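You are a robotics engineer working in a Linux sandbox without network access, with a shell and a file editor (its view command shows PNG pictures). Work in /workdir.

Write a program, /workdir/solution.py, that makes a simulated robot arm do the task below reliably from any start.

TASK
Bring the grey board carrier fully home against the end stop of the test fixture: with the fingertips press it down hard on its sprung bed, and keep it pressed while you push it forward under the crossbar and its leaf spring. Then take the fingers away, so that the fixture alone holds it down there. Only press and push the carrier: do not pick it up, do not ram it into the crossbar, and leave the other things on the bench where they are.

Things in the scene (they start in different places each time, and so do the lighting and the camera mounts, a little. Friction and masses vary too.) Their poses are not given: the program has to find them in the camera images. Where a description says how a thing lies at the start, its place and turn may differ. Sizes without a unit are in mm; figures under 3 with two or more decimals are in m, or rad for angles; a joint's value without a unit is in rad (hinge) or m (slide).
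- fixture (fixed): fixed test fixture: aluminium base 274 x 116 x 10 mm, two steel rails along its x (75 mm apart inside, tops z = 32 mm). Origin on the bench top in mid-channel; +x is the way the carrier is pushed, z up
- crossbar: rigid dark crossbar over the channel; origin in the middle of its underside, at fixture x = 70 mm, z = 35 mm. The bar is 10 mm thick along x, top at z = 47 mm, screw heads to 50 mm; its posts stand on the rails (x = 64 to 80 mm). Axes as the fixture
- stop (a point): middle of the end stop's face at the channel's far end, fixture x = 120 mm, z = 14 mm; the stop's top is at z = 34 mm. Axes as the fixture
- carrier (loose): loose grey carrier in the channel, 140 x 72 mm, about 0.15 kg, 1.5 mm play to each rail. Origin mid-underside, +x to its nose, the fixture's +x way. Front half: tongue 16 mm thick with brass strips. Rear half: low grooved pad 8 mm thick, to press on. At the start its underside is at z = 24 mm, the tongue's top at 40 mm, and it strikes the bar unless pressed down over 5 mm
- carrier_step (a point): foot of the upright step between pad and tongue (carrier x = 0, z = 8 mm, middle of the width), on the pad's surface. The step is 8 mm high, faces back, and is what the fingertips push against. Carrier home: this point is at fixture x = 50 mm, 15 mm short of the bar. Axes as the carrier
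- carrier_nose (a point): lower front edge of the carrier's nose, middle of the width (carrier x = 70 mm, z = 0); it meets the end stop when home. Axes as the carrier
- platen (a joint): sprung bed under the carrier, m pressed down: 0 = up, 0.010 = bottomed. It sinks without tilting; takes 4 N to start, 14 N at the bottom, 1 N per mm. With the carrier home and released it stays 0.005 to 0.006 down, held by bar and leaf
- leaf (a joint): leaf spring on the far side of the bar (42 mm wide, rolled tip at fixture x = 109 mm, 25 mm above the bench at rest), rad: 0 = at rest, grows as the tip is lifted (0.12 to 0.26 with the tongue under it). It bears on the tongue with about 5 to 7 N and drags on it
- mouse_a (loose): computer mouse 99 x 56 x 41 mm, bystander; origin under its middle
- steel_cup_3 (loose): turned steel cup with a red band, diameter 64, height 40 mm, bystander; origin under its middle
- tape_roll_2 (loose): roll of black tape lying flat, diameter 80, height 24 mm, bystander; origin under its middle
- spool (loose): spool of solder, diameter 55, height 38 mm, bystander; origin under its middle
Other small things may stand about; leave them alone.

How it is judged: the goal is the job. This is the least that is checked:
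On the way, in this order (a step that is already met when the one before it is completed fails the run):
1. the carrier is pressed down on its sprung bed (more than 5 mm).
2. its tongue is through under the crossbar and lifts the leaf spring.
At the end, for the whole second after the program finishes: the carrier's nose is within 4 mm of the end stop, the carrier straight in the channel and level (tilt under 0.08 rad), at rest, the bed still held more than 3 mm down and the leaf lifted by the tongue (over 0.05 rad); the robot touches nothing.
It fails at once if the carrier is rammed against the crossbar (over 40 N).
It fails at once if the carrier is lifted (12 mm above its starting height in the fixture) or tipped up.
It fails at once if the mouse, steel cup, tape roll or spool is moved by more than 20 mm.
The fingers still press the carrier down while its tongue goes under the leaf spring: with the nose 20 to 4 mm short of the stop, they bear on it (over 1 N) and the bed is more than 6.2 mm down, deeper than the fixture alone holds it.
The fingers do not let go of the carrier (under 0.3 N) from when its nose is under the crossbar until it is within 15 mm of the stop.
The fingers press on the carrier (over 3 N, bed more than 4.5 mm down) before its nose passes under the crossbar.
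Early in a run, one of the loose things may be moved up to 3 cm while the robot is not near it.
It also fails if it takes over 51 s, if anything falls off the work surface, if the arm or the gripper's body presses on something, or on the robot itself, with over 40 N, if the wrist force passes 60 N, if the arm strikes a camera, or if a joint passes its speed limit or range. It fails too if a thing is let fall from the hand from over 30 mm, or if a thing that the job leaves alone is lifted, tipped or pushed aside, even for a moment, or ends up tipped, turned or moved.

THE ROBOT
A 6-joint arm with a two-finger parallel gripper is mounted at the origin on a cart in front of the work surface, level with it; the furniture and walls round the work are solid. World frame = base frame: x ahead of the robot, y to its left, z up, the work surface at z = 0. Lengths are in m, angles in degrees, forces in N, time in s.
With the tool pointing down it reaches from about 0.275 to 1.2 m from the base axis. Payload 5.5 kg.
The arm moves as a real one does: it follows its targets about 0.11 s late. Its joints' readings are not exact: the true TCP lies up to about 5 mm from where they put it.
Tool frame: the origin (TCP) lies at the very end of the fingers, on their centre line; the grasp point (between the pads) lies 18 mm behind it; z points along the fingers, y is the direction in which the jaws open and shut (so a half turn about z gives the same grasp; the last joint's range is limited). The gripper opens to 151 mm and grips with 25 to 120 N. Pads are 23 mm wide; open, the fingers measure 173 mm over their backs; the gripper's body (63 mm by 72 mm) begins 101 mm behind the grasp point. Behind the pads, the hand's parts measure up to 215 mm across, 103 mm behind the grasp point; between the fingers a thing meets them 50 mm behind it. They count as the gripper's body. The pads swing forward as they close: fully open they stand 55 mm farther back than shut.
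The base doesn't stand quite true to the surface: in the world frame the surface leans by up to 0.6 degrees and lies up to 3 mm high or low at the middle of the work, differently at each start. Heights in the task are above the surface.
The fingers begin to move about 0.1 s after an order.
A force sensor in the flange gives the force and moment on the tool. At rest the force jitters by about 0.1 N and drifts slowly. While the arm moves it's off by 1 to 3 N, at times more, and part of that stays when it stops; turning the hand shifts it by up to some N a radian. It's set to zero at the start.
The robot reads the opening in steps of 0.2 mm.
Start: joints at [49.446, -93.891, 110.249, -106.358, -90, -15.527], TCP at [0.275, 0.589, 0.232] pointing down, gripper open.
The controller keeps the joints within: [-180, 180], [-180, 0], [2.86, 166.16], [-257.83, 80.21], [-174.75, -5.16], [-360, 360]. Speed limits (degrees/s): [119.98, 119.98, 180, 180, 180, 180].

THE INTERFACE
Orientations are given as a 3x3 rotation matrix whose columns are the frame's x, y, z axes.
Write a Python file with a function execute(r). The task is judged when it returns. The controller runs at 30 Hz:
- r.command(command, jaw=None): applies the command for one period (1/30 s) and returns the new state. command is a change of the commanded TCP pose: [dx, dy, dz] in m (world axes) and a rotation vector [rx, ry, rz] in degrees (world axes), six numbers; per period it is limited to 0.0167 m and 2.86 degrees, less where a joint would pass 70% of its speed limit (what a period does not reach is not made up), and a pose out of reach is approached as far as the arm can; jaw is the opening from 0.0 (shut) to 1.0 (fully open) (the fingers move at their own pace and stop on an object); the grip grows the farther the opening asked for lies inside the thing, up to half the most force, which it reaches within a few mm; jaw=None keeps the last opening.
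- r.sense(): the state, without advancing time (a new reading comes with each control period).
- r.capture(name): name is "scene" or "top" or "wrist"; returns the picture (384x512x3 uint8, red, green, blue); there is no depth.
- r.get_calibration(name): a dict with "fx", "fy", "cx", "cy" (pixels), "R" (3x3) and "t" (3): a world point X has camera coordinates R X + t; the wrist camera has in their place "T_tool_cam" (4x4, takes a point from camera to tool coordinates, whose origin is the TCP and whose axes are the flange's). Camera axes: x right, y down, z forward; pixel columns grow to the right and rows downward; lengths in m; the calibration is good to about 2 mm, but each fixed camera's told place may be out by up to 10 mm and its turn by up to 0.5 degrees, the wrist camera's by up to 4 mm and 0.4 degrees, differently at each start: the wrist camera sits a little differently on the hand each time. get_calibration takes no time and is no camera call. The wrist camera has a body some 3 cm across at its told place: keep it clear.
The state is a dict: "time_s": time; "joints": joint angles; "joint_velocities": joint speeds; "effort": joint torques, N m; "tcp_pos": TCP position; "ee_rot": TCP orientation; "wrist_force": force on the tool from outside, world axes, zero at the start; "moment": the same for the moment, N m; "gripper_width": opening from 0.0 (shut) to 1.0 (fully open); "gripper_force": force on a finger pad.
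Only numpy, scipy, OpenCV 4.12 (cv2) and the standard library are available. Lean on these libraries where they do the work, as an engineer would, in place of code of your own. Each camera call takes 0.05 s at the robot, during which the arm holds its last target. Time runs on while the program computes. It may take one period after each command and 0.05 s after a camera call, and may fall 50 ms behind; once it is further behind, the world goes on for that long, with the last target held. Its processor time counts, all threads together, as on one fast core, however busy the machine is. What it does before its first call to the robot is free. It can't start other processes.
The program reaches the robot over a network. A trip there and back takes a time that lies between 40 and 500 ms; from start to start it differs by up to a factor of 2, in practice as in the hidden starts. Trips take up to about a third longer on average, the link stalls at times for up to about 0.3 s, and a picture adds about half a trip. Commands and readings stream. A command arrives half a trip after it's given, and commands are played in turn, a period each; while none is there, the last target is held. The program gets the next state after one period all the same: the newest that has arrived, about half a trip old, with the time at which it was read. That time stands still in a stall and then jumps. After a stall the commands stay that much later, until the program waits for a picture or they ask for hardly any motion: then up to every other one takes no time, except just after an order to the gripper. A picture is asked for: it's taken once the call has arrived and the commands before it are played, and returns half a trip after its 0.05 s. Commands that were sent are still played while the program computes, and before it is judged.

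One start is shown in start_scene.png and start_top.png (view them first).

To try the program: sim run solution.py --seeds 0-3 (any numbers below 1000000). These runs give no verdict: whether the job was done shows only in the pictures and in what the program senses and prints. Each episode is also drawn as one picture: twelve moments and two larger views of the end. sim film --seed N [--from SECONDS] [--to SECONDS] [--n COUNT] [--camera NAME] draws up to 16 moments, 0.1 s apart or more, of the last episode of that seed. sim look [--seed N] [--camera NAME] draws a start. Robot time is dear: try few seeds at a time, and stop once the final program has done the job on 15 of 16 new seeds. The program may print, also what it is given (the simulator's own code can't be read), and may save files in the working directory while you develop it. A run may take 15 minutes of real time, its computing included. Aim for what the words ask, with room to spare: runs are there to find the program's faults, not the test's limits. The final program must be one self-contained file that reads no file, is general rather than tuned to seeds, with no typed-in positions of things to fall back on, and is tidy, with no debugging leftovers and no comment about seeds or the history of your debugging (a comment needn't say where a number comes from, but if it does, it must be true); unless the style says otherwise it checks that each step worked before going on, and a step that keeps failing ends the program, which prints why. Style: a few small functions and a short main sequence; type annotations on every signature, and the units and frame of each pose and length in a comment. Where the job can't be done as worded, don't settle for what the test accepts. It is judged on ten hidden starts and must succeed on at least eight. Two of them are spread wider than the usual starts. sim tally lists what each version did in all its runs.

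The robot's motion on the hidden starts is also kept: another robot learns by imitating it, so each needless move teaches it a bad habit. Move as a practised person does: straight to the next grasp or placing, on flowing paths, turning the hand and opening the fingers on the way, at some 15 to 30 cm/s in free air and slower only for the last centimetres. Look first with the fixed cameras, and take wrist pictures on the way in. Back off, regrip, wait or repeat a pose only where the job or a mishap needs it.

View /workdir/start_scene.png

View /workdir/start_top.png

```bash
cd /workdir; ls -la; sim --help; sim run --help; sim look --help; sim film --help; python -V; nproc
```

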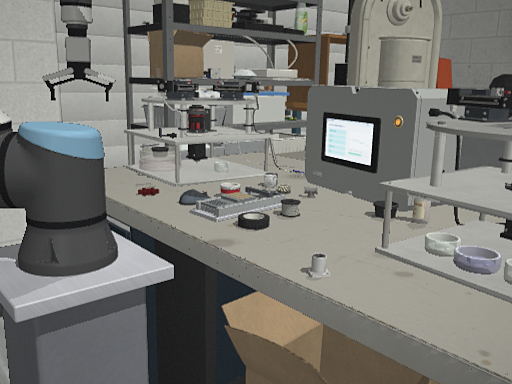

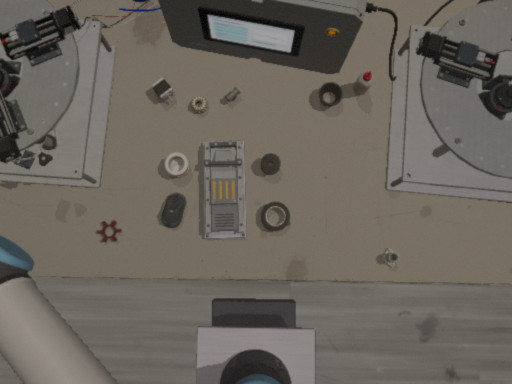

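```text
total 552
drwxr-xr-x  3 agent agent   4096 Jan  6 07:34 .
drwxr-xr-x 23 root  root    4096 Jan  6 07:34 ..
drwxr-xr-x  2 agent agent   4096 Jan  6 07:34 pics
-rw-r--r--  1 agent agent 290806 Jan  1  1970 start_scene.png
-rw-r--r--  1 agent agent 262096 Jan  1  1970 start_top.png
usage: sim [-h] {run,look,film,tally} ...

positional arguments:
  {run,look,film,tally}

options:
  -h, --help            show this help message and exit
usage: sim run [-h] [--seeds SEEDS] [--film] program

positional arguments:
  program

options:
  -h, --help     show this help message and exit
  --seeds SEEDS
  --film
usage: sim look [-h] [--seed SEED] [--camera CAMERA]

options:
  -h, --help       show this help message and exit
  --seed SEED
  --camera CAMERA
usage: sim film [-h] [--seed SEED] [--from START] [--to STOP] [--n N]
                [--camera CAMERA]

options:
  -h, --help       show this help message and exit
  --seed SEED
  --from START
  --to STOP
  --n N
  --camera CAMERA
Python 3.13.15
4
```

```bash
cd /workdir; for s in 0 1 2 3 4 5; do sim look --seed $s --camera top; done; sim look --seed 0 --camera wrist; sim look --seed 0; ls -la pics; sim tally
```

```text
picture: /workdir/pics/look_1.png
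picture: /workdir/pics/look_2.png
picture: /workdir/pics/look_3.png
picture: /workdir/pics/look_4.png
picture: /workdir/pics/look_5.png
picture: /workdir/pics/look_6.png
picture: /workdir/pics/look_7.png
picture: /workdir/pics/look_8.png
total 2160
drwxr-xr-x 2 agent agent   4096 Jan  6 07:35 .
drwxr-xr-x 3 agent agent   4096 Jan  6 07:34 ..
-rw-r--r-- 1 agent agent 269700 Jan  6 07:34 look_1.png
-rw-r--r-- 1 agent agent 267082 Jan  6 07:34 look_2.png
-rw-r--r-- 1 agent agent 270965 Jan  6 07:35 look_3.png
-rw-r--r-- 1 agent agent 268585 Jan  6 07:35 look_4.png
-rw-r--r-- 1 agent agent 270525 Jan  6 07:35 look_5.png
-rw-r--r-- 1 agent agent 272949 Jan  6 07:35 look_6.png
-rw-r--r-- 1 agent agent 286923 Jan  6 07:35 look_7.png
-rw-r--r-- 1 agent agent 276636 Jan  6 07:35 look_8.png
no runs yet
```

```bash
cd /workdir; python -c "
import cv2,numpy as np
im=[cv2.imread(f'pics/look_{i}.png') for i in range(1,9)]
print([i.shape for i in im])
cv2.imwrite('m.png',np.vstack([np.hstack(im[:3]),np.hstack(im[3:6]),np.hstack(im[6:]+[im[0]*0])]))
a=cv2.imread('start_top.png')[125:255,160:300]
cv2.imwrite('z.png',cv2.resize(a,None,fx=7,fy=7,interpolation=cv2.INTER_CUBIC))
"
```

View /workdir/m.png

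View /workdir/z.png

```text
[(384, 512, 3), (384, 512, 3), (384, 512, 3), (384, 512, 3), (384, 512, 3), (384, 512, 3), (384, 512, 3), (384, 512, 3)]
```

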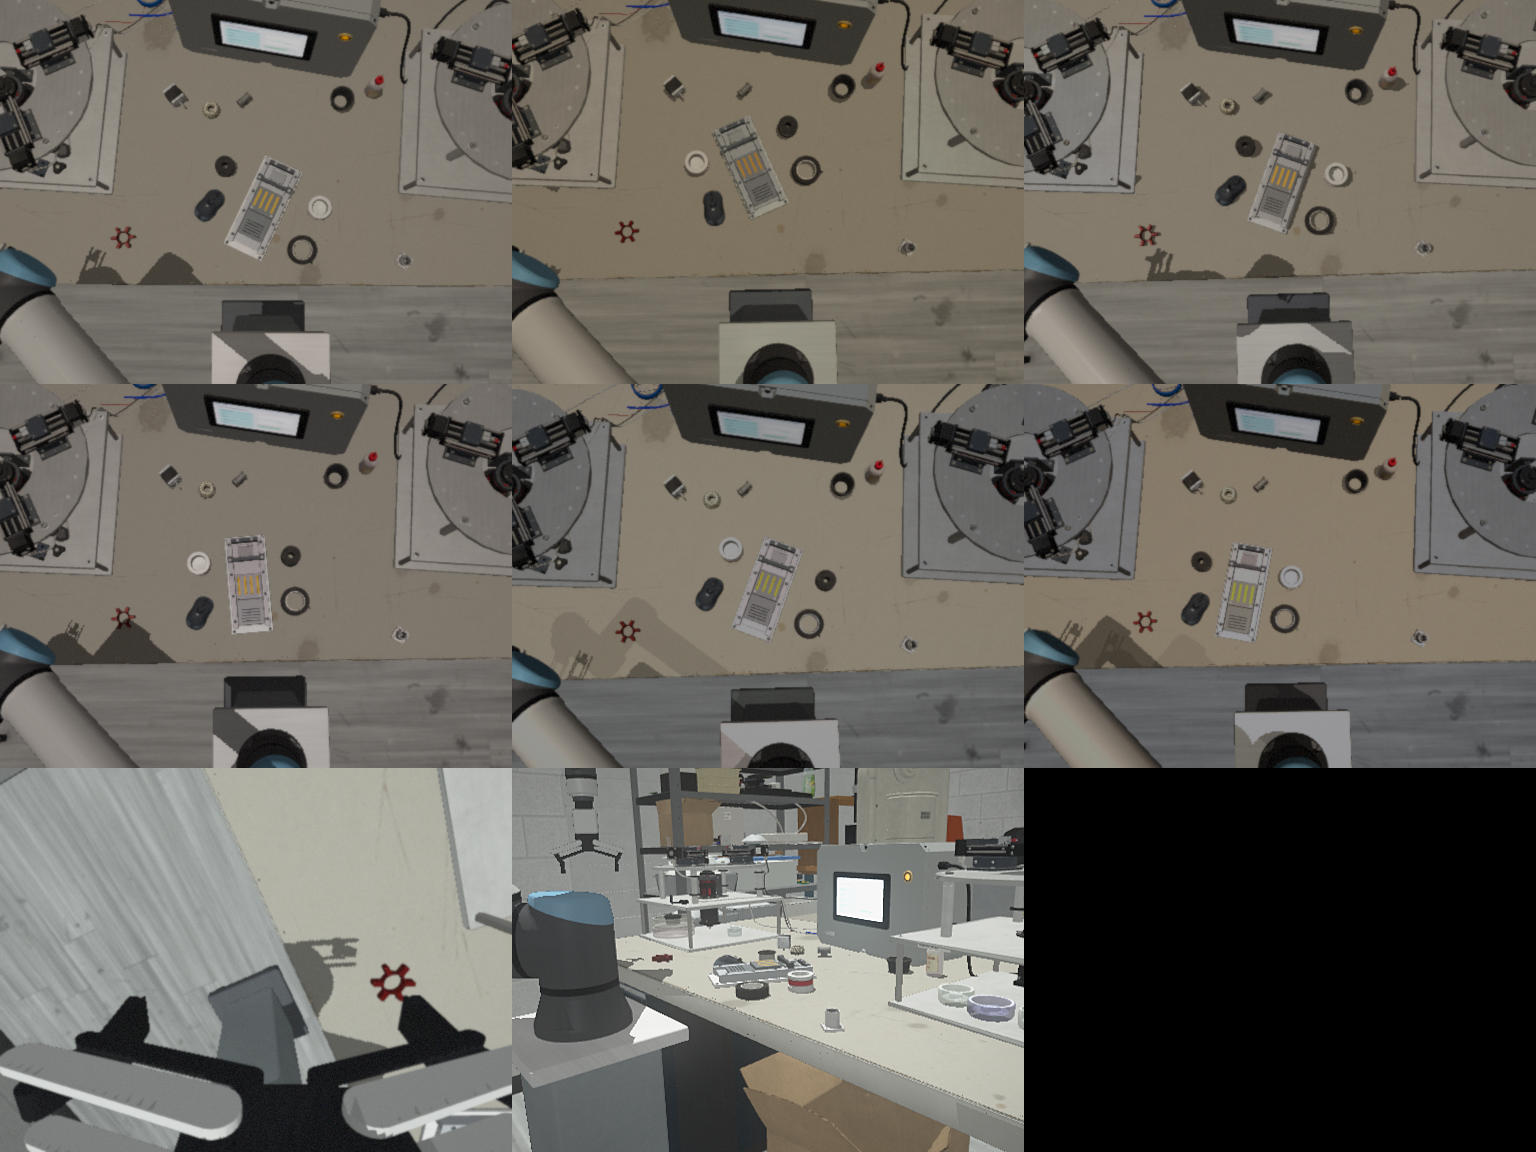

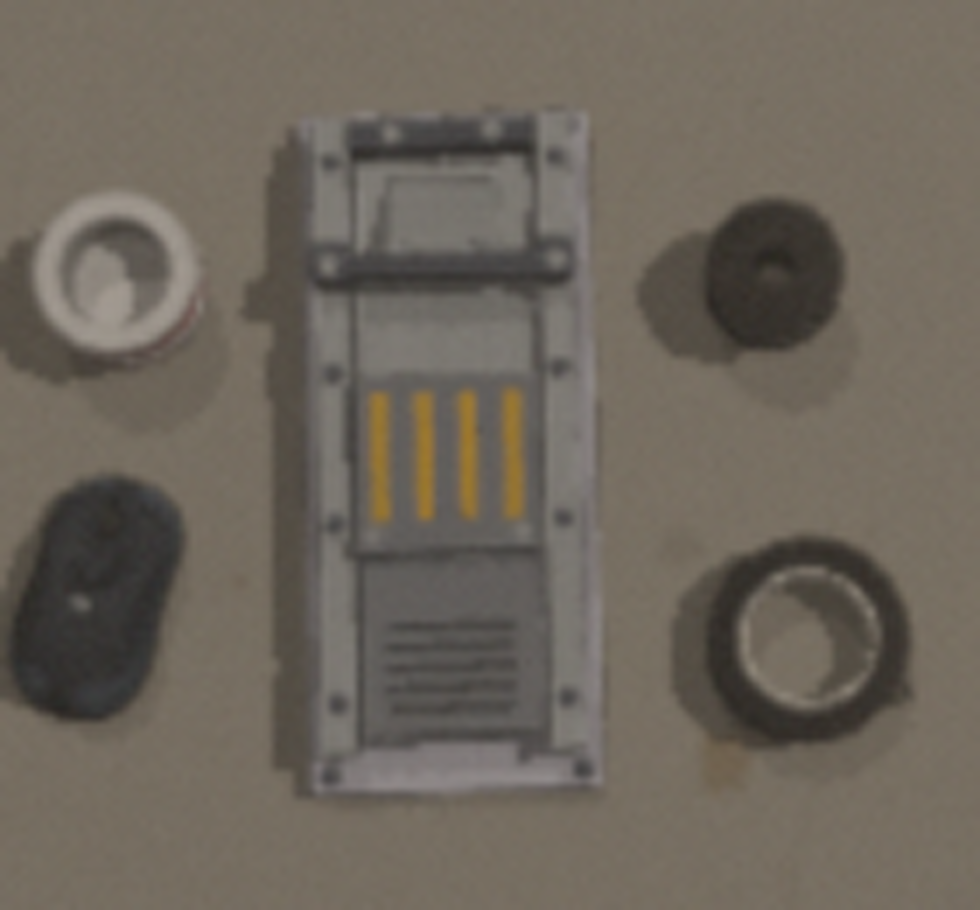

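```bash
cd /workdir; mkdir -p d; cat > p0.py <<'E'
import numpy as np, cv2
np.set_printoptions(precision=4,suppress=True)
def execute(r):
    for n in ("scene","top","wrist"): print(n,r.get_calibration(n))
    print(r.sense())
    r.capture("top"); print(r.sense()["time_s"])
    for i in range(50):
        s=r.command([0]*6,0.0); print(round(s["time_s"],3),round(s["gripper_width"],3),end="; ")
    print(s)
    cv2.imwrite("d/w0.png",r.capture("wrist")[...,::-1])
E
sim run p0.py --seeds 0
```

```text
seed 0: ran (3.69 s)
  peaks (forces smoothed over 0.04 s; joint_speed as a share of its limit): {'wrist_N': 0.25, 'joint_speed': 0.0}
  printed:
    scene {'fx': 492.4742122849943, 'fy': 492.4742122849943, 'cx': 251.30335264805672, 'cy': 189.1454038056535, 'R': array([[ 0.7601, -0.6486, -0.0383],
           [-0.1684, -0.1397, -0.9758],
           [ 0.6276,  0.7482, -0.2154]]), 't': array([-0.3704,  0.1498,  1.0164])}
    top {'fx': 486.67522809947303, 'fy': 486.67522809947303, 'cx': 251.28417456961523, 'cy': 191.71869605404476, 'R': array([[-0.0002, -1.    , -0.0038],
           [-0.9908,  0.0007, -0.1354],
           [ 0.1354,  0.0038, -0.9908]]), 't': array([0.0542, 0.5347, 1.3025])}
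    wrist {'fx': 318.19699272344235, 'fy': 318.19699272344235, 'cx': 256.5431939454471, 'cy': 189.36977616799973, 'T_tool_cam': array([[-0.0005, -0.9366, -0.3505,  0.0961],
           [ 1.    , -0.0004, -0.0005, -0.0081],
           [ 0.0003, -0.3505,  0.9366, -0.2226],
           [ 0.    ,  0.    ,  0.    ,  1.    ]])}
    {'time_s': 0.0, 'joints': array([  49.4461,  -93.8907,  110.2489, -106.3581,  -90.0001,  -15.5277]), 'joint_velocities': array([ 0.0827, -0.0599, -0.1973, -0.0471, -0.1707,  0.0025]), 'effort': array([ -0.0083, -40.7038, -47.1057,  -4.515 ,  -0.0024,   0.0061]), 'tcp_pos': array([0.275, 0.589, 0.232]), 'ee_rot': array([[ 0.423 ,  0.9061, -0.    ],
           [ 0.9061, -0.423 , -0.    ],
           [-0.    ,  0.    , -1.    ]]), 'wrist_force': array([0., 0., 0.]), 'moment': array([-0.0001, -0.0009,  0.0005]), 'gripper_force': 0.0, 'gripper_width': 0.9994827586206897}
    0.2583
    0.267 0.999; 0.308 0.999; 0.342 0.999; 0.375 0.999; 0.408 0.999; 0.442 0.999; 0.492 0.999; 0.525 0.999; 0.567 0.999; 0.6 0.992; 0.617 0.982; 0.65 0.958; 0.683 0.934; 0.717 0.906; 0.767 0.859; 0.8 0.824; 0.833 0.787; 0.85 0.768; 0.875 0.737; 0.908 0.696; 0.933 0.662; 0.967 0.617; 1.0 0.572; 1.075 0.489; 1.1 0.463; 1.133 0.428; 1.175 0.384; 1.208 0.349; 1.233 0.321; 1.25 0.303; 1.283 0.268; 1.308 0.242; 1.342 0.207; 1.375 0.171; 1.425 0.119; 1.458 0.084; 1.475 0.064; 1.508 0.029; 1.542 0.004; 1.608 0.0; 1.617 0.0; 1.642 0.0; 1.675 0.0; 1.7 0.0; 1.733 0.0; 1.767 0.0; 1.825 0.0; 1.875 0.0; 1.908 0.0; 1.942 0.0; {'time_s': 1.9417, 'joints': array([  49.4461,  -93.8907,  110.2487, -106.358 ,  -89.9996,  -15.5273]), 'joint_velocities': array([-0.1227,  0.0088, -0.0261, -0.0525, -0.0434, -0.0727]), 'effort': array([ -0.0317, -40.7625, -47.126 ,  -4.4962,   0.0024,   0.0059]), 'tcp_pos': array([0.275, 0.589, 0.232]), 'ee_rot': array([[ 0.423 ,  0.9061, -0.    ],
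           [ 0.9061, -0.423 ,  0.    ],
           [ 0.    , -0.    , -1.    ]]), 'wrist_force': array([ 0.18  ,  0.0513, -0.1438]), 'moment': array([ 0.0085, -0.0134, -0.0043]), 'gripper_force': 0.0, 'gripper_width': 0.0}
seed 0 drawn, picture: /workdir/pics/film_1_0.png
1 run
```

```bash
cd /workdir; cat > p1.py <<'E'
import numpy as np, cv2, pickle, time
from scipy.spatial.transform import Rotation as Ro
np.set_printoptions(precision=4,suppress=True)
def rough(img,c):
    res=0.002; xs=np.arange(0.3,0.9,res); ys=np.arange(-0.35,0.35,res)
    X,Y=np.meshgrid(xs,ys); P=np.stack([X,Y,X*0+0.04],-1)@c['R'].T+c['t']
    o=cv2.remap(img,(P[...,0]/P[...,2]*c['fx']+c['cx']).astype('f'),(P[...,1]/P[...,2]*c['fy']+c['cy']).astype('f'),cv2.INTER_LINEAR).astype('f')
    y=(o[...,:2].min(-1)-o[...,2])/(o.mean(-1)+20)
    best=(-1,)
    g=np.arange(-20,21)*res; U,V=np.meshgrid(g,g)
    for a in np.radians(np.arange(-60,60,2)):
        u=U*np.cos(a)+V*np.sin(a); v=-U*np.sin(a)+V*np.cos(a)
        t=((abs(u)<0.025)&(abs(abs(abs(v)-0.017)-0.0085)<0.004)).astype('f')
        m=cv2.matchTemplate(y,cv2.GaussianBlur(t,(0,0),1),cv2.TM_CCOEFF_NORMED)
        _,s,_,l=cv2.minMaxLoc(m)
        if s>best[0]: best=(s,xs[l[0]+20],ys[l[1]+20],a)
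    return best
def execute(r):
    D={'cal':{n:r.get_calibration(n) for n in('top','wrist','scene')},'pics':[],'log':[]}
    D['top']=r.capture('top'); s,x,y,a=rough(D['top'],D['cal']['top']); print(s,x,y,np.degrees(a))
    st=r.sense(); cur=[st['tcp_pos'].copy(),Ro.from_matrix(st['ee_rot'])]
    ex=np.array([np.cos(a),np.sin(a),0]); R=Ro.from_matrix(np.c_[ex,np.cross([0,0,-1],ex),[0,0,-1]])
    def cmd(d):
        s=r.command(d,0.0); cur[0]=cur[0]+d[:3]; D['log'].append((cur[0].copy(),s)); return s
    def go(p,T):
        p0=cur[0].copy(); rv=(R*cur[1].inv()).as_rotvec(degrees=True); n=int(T*30); u=np.linspace(0,1,n+1); u=u**3*(10-15*u+6*u*u)
        for du in np.diff(u): cmd(np.r_[(p-p0)*du,rv*du])
        cur[1]=R
    def pic():
        for i in range(8): cmd(np.zeros(6))
        im=r.capture('wrist'); D['pics'].append((im,r.sense()))
    land=np.array([x,y,0])-ex*(0.037+0.025)
    go(land+[0,0,0.15],3.5); pic()
    go(land+[0,0,0.09],1); pic()
    go(land+[0,0,0.05],1); pic()
    for i in range(400):
        s=cmd(np.array([0,0,-0.00013 if cur[0][2]>0.027 else -0.00005,0,0,0]))
        if s['wrist_force'][2]>25: break
    pic()
    go(cur[0]+[0,0,0.002],0.5)
    for i in range(700):
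        d=(cur[0]-land)@ex
        s=cmd(np.r_[ex*(0.0005 if d<0.08 else 0.0001),0,0,0])
        if -s['wrist_force']@ex>28: break
    pic()
    go(cur[0]-ex*0.004,0.5); go(cur[0]+[0,0,0.06],1); pic()
    D['ex']=ex;D['land']=land
    pickle.dump(D,open(f'd/p1_{int(x*1e3)}_{int(y*1e3)}.pk','wb'))
E
sim run p1.py --seeds 0; ls d
```

```text
seed 0: stopped at 23.08 s: the force at the wrist passed 60 N (23.08 s, 0.05 s of it while the program computed)
  peaks (forces smoothed over 0.04 s; joint_speed as a share of its limit): {'wrist_N': 60.08, 'joint_speed': 0.33}
  printed:
    0.971360445022583 0.5100000000000002 0.014000000000000346 -26.0
seed 0 drawn, picture: /workdir/pics/film_2_0.png
1 run
w0.png
```

View /workdir/pics/film_2_0.png

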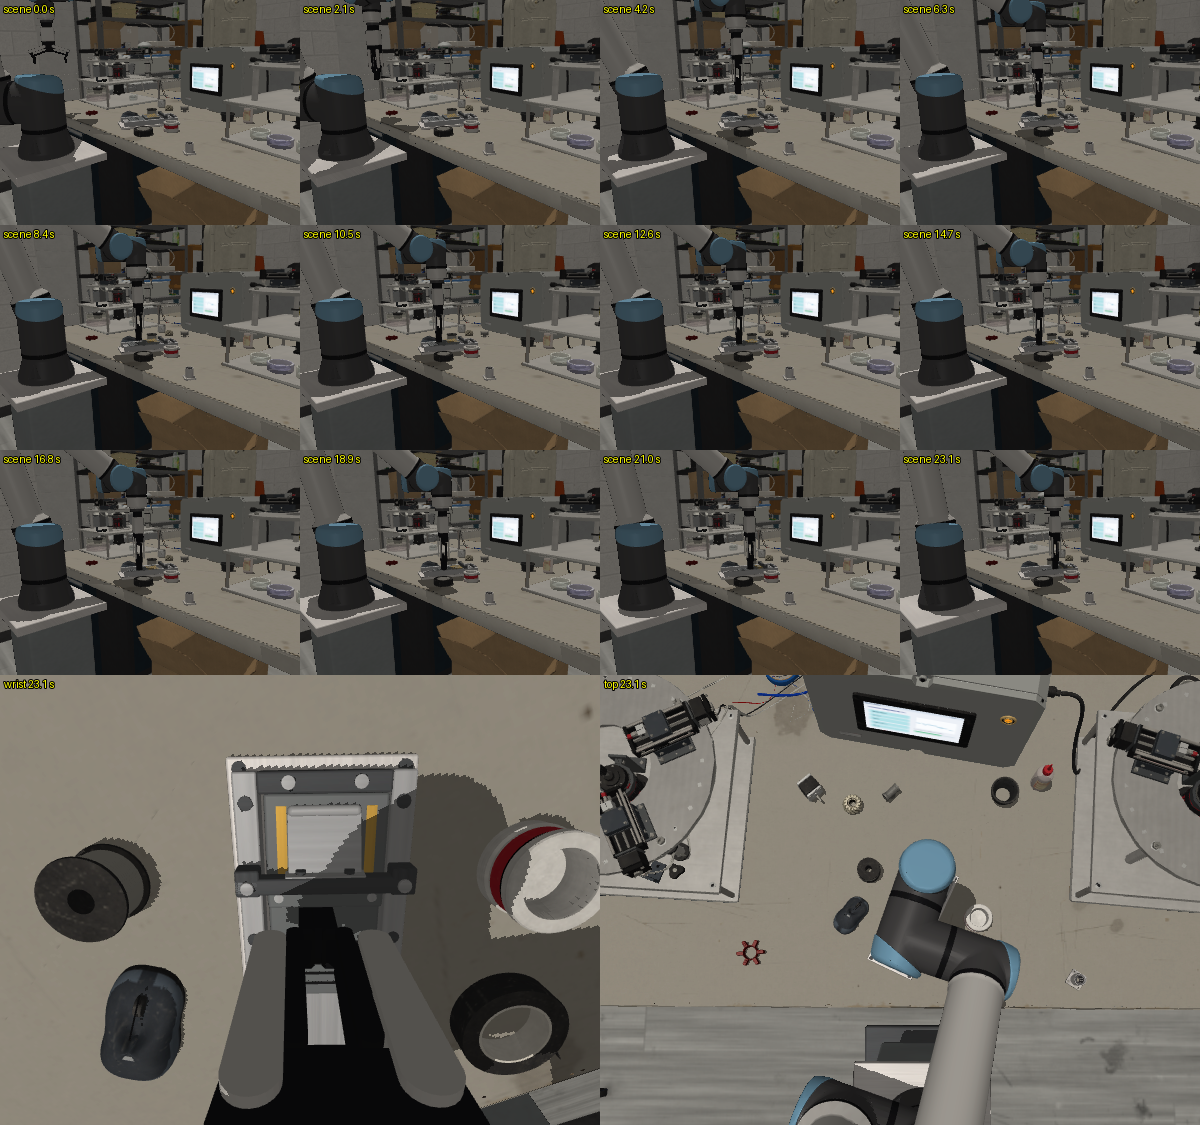

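```bash
cd /workdir; python - <<'E'
s=open('p1.py').read()
s=s.replace("def execute(r):\n    D={","def execute(r):\n    try: run(r)\n    finally: pickle.dump(D,open('d/p1.pk','wb'))\nD={}\ndef run(r):\n    global D\n    D={")
s=s.replace("0.0005 if d<0.08 else 0.0001","0.0008 if d<0.085 else 0.00005").replace("@ex>28","@ex>22").replace("    land=np.array([x,y,0])-ex*(0.037+0.025)\n","    land=np.array([x,y,0])-ex*(0.037+0.025);D['ex']=ex;D['land']=land\n")
s=s.replace("D['pics'].append((im,r.sense()))","D['pics'].append((im,r.sense())); pickle.dump(D,open('d/p1.pk','wb'))")
s=s[:s.rindex("    D['ex']=ex")]
s=s.replace("range(700)","range(800)")
open('p1.py','w').write(s)
E
sim run p1.py --seeds 0; python -c "import matplotlib; print(matplotlib.__version__)"
```

```text
seed 0: stopped at 20.77 s: the force at the wrist passed 60 N (20.77 s, 0.05 s of it while the program computed)
  peaks (forces smoothed over 0.04 s; joint_speed as a share of its limit): {'wrist_N': 60.25, 'joint_speed': 0.33}
  printed:
    0.971360445022583 0.5100000000000002 0.014000000000000346 -26.0
seed 0 drawn, picture: /workdir/pics/film_3_0.png
1 run
Traceback (most recent call last):
  File "<string>", line 1, in <module>
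    import matplotlib; print(matplotlib.__version__)
    ^^^^^^^^^^^^^^^^^
ModuleNotFoundError: No module named 'matplotlib'
```

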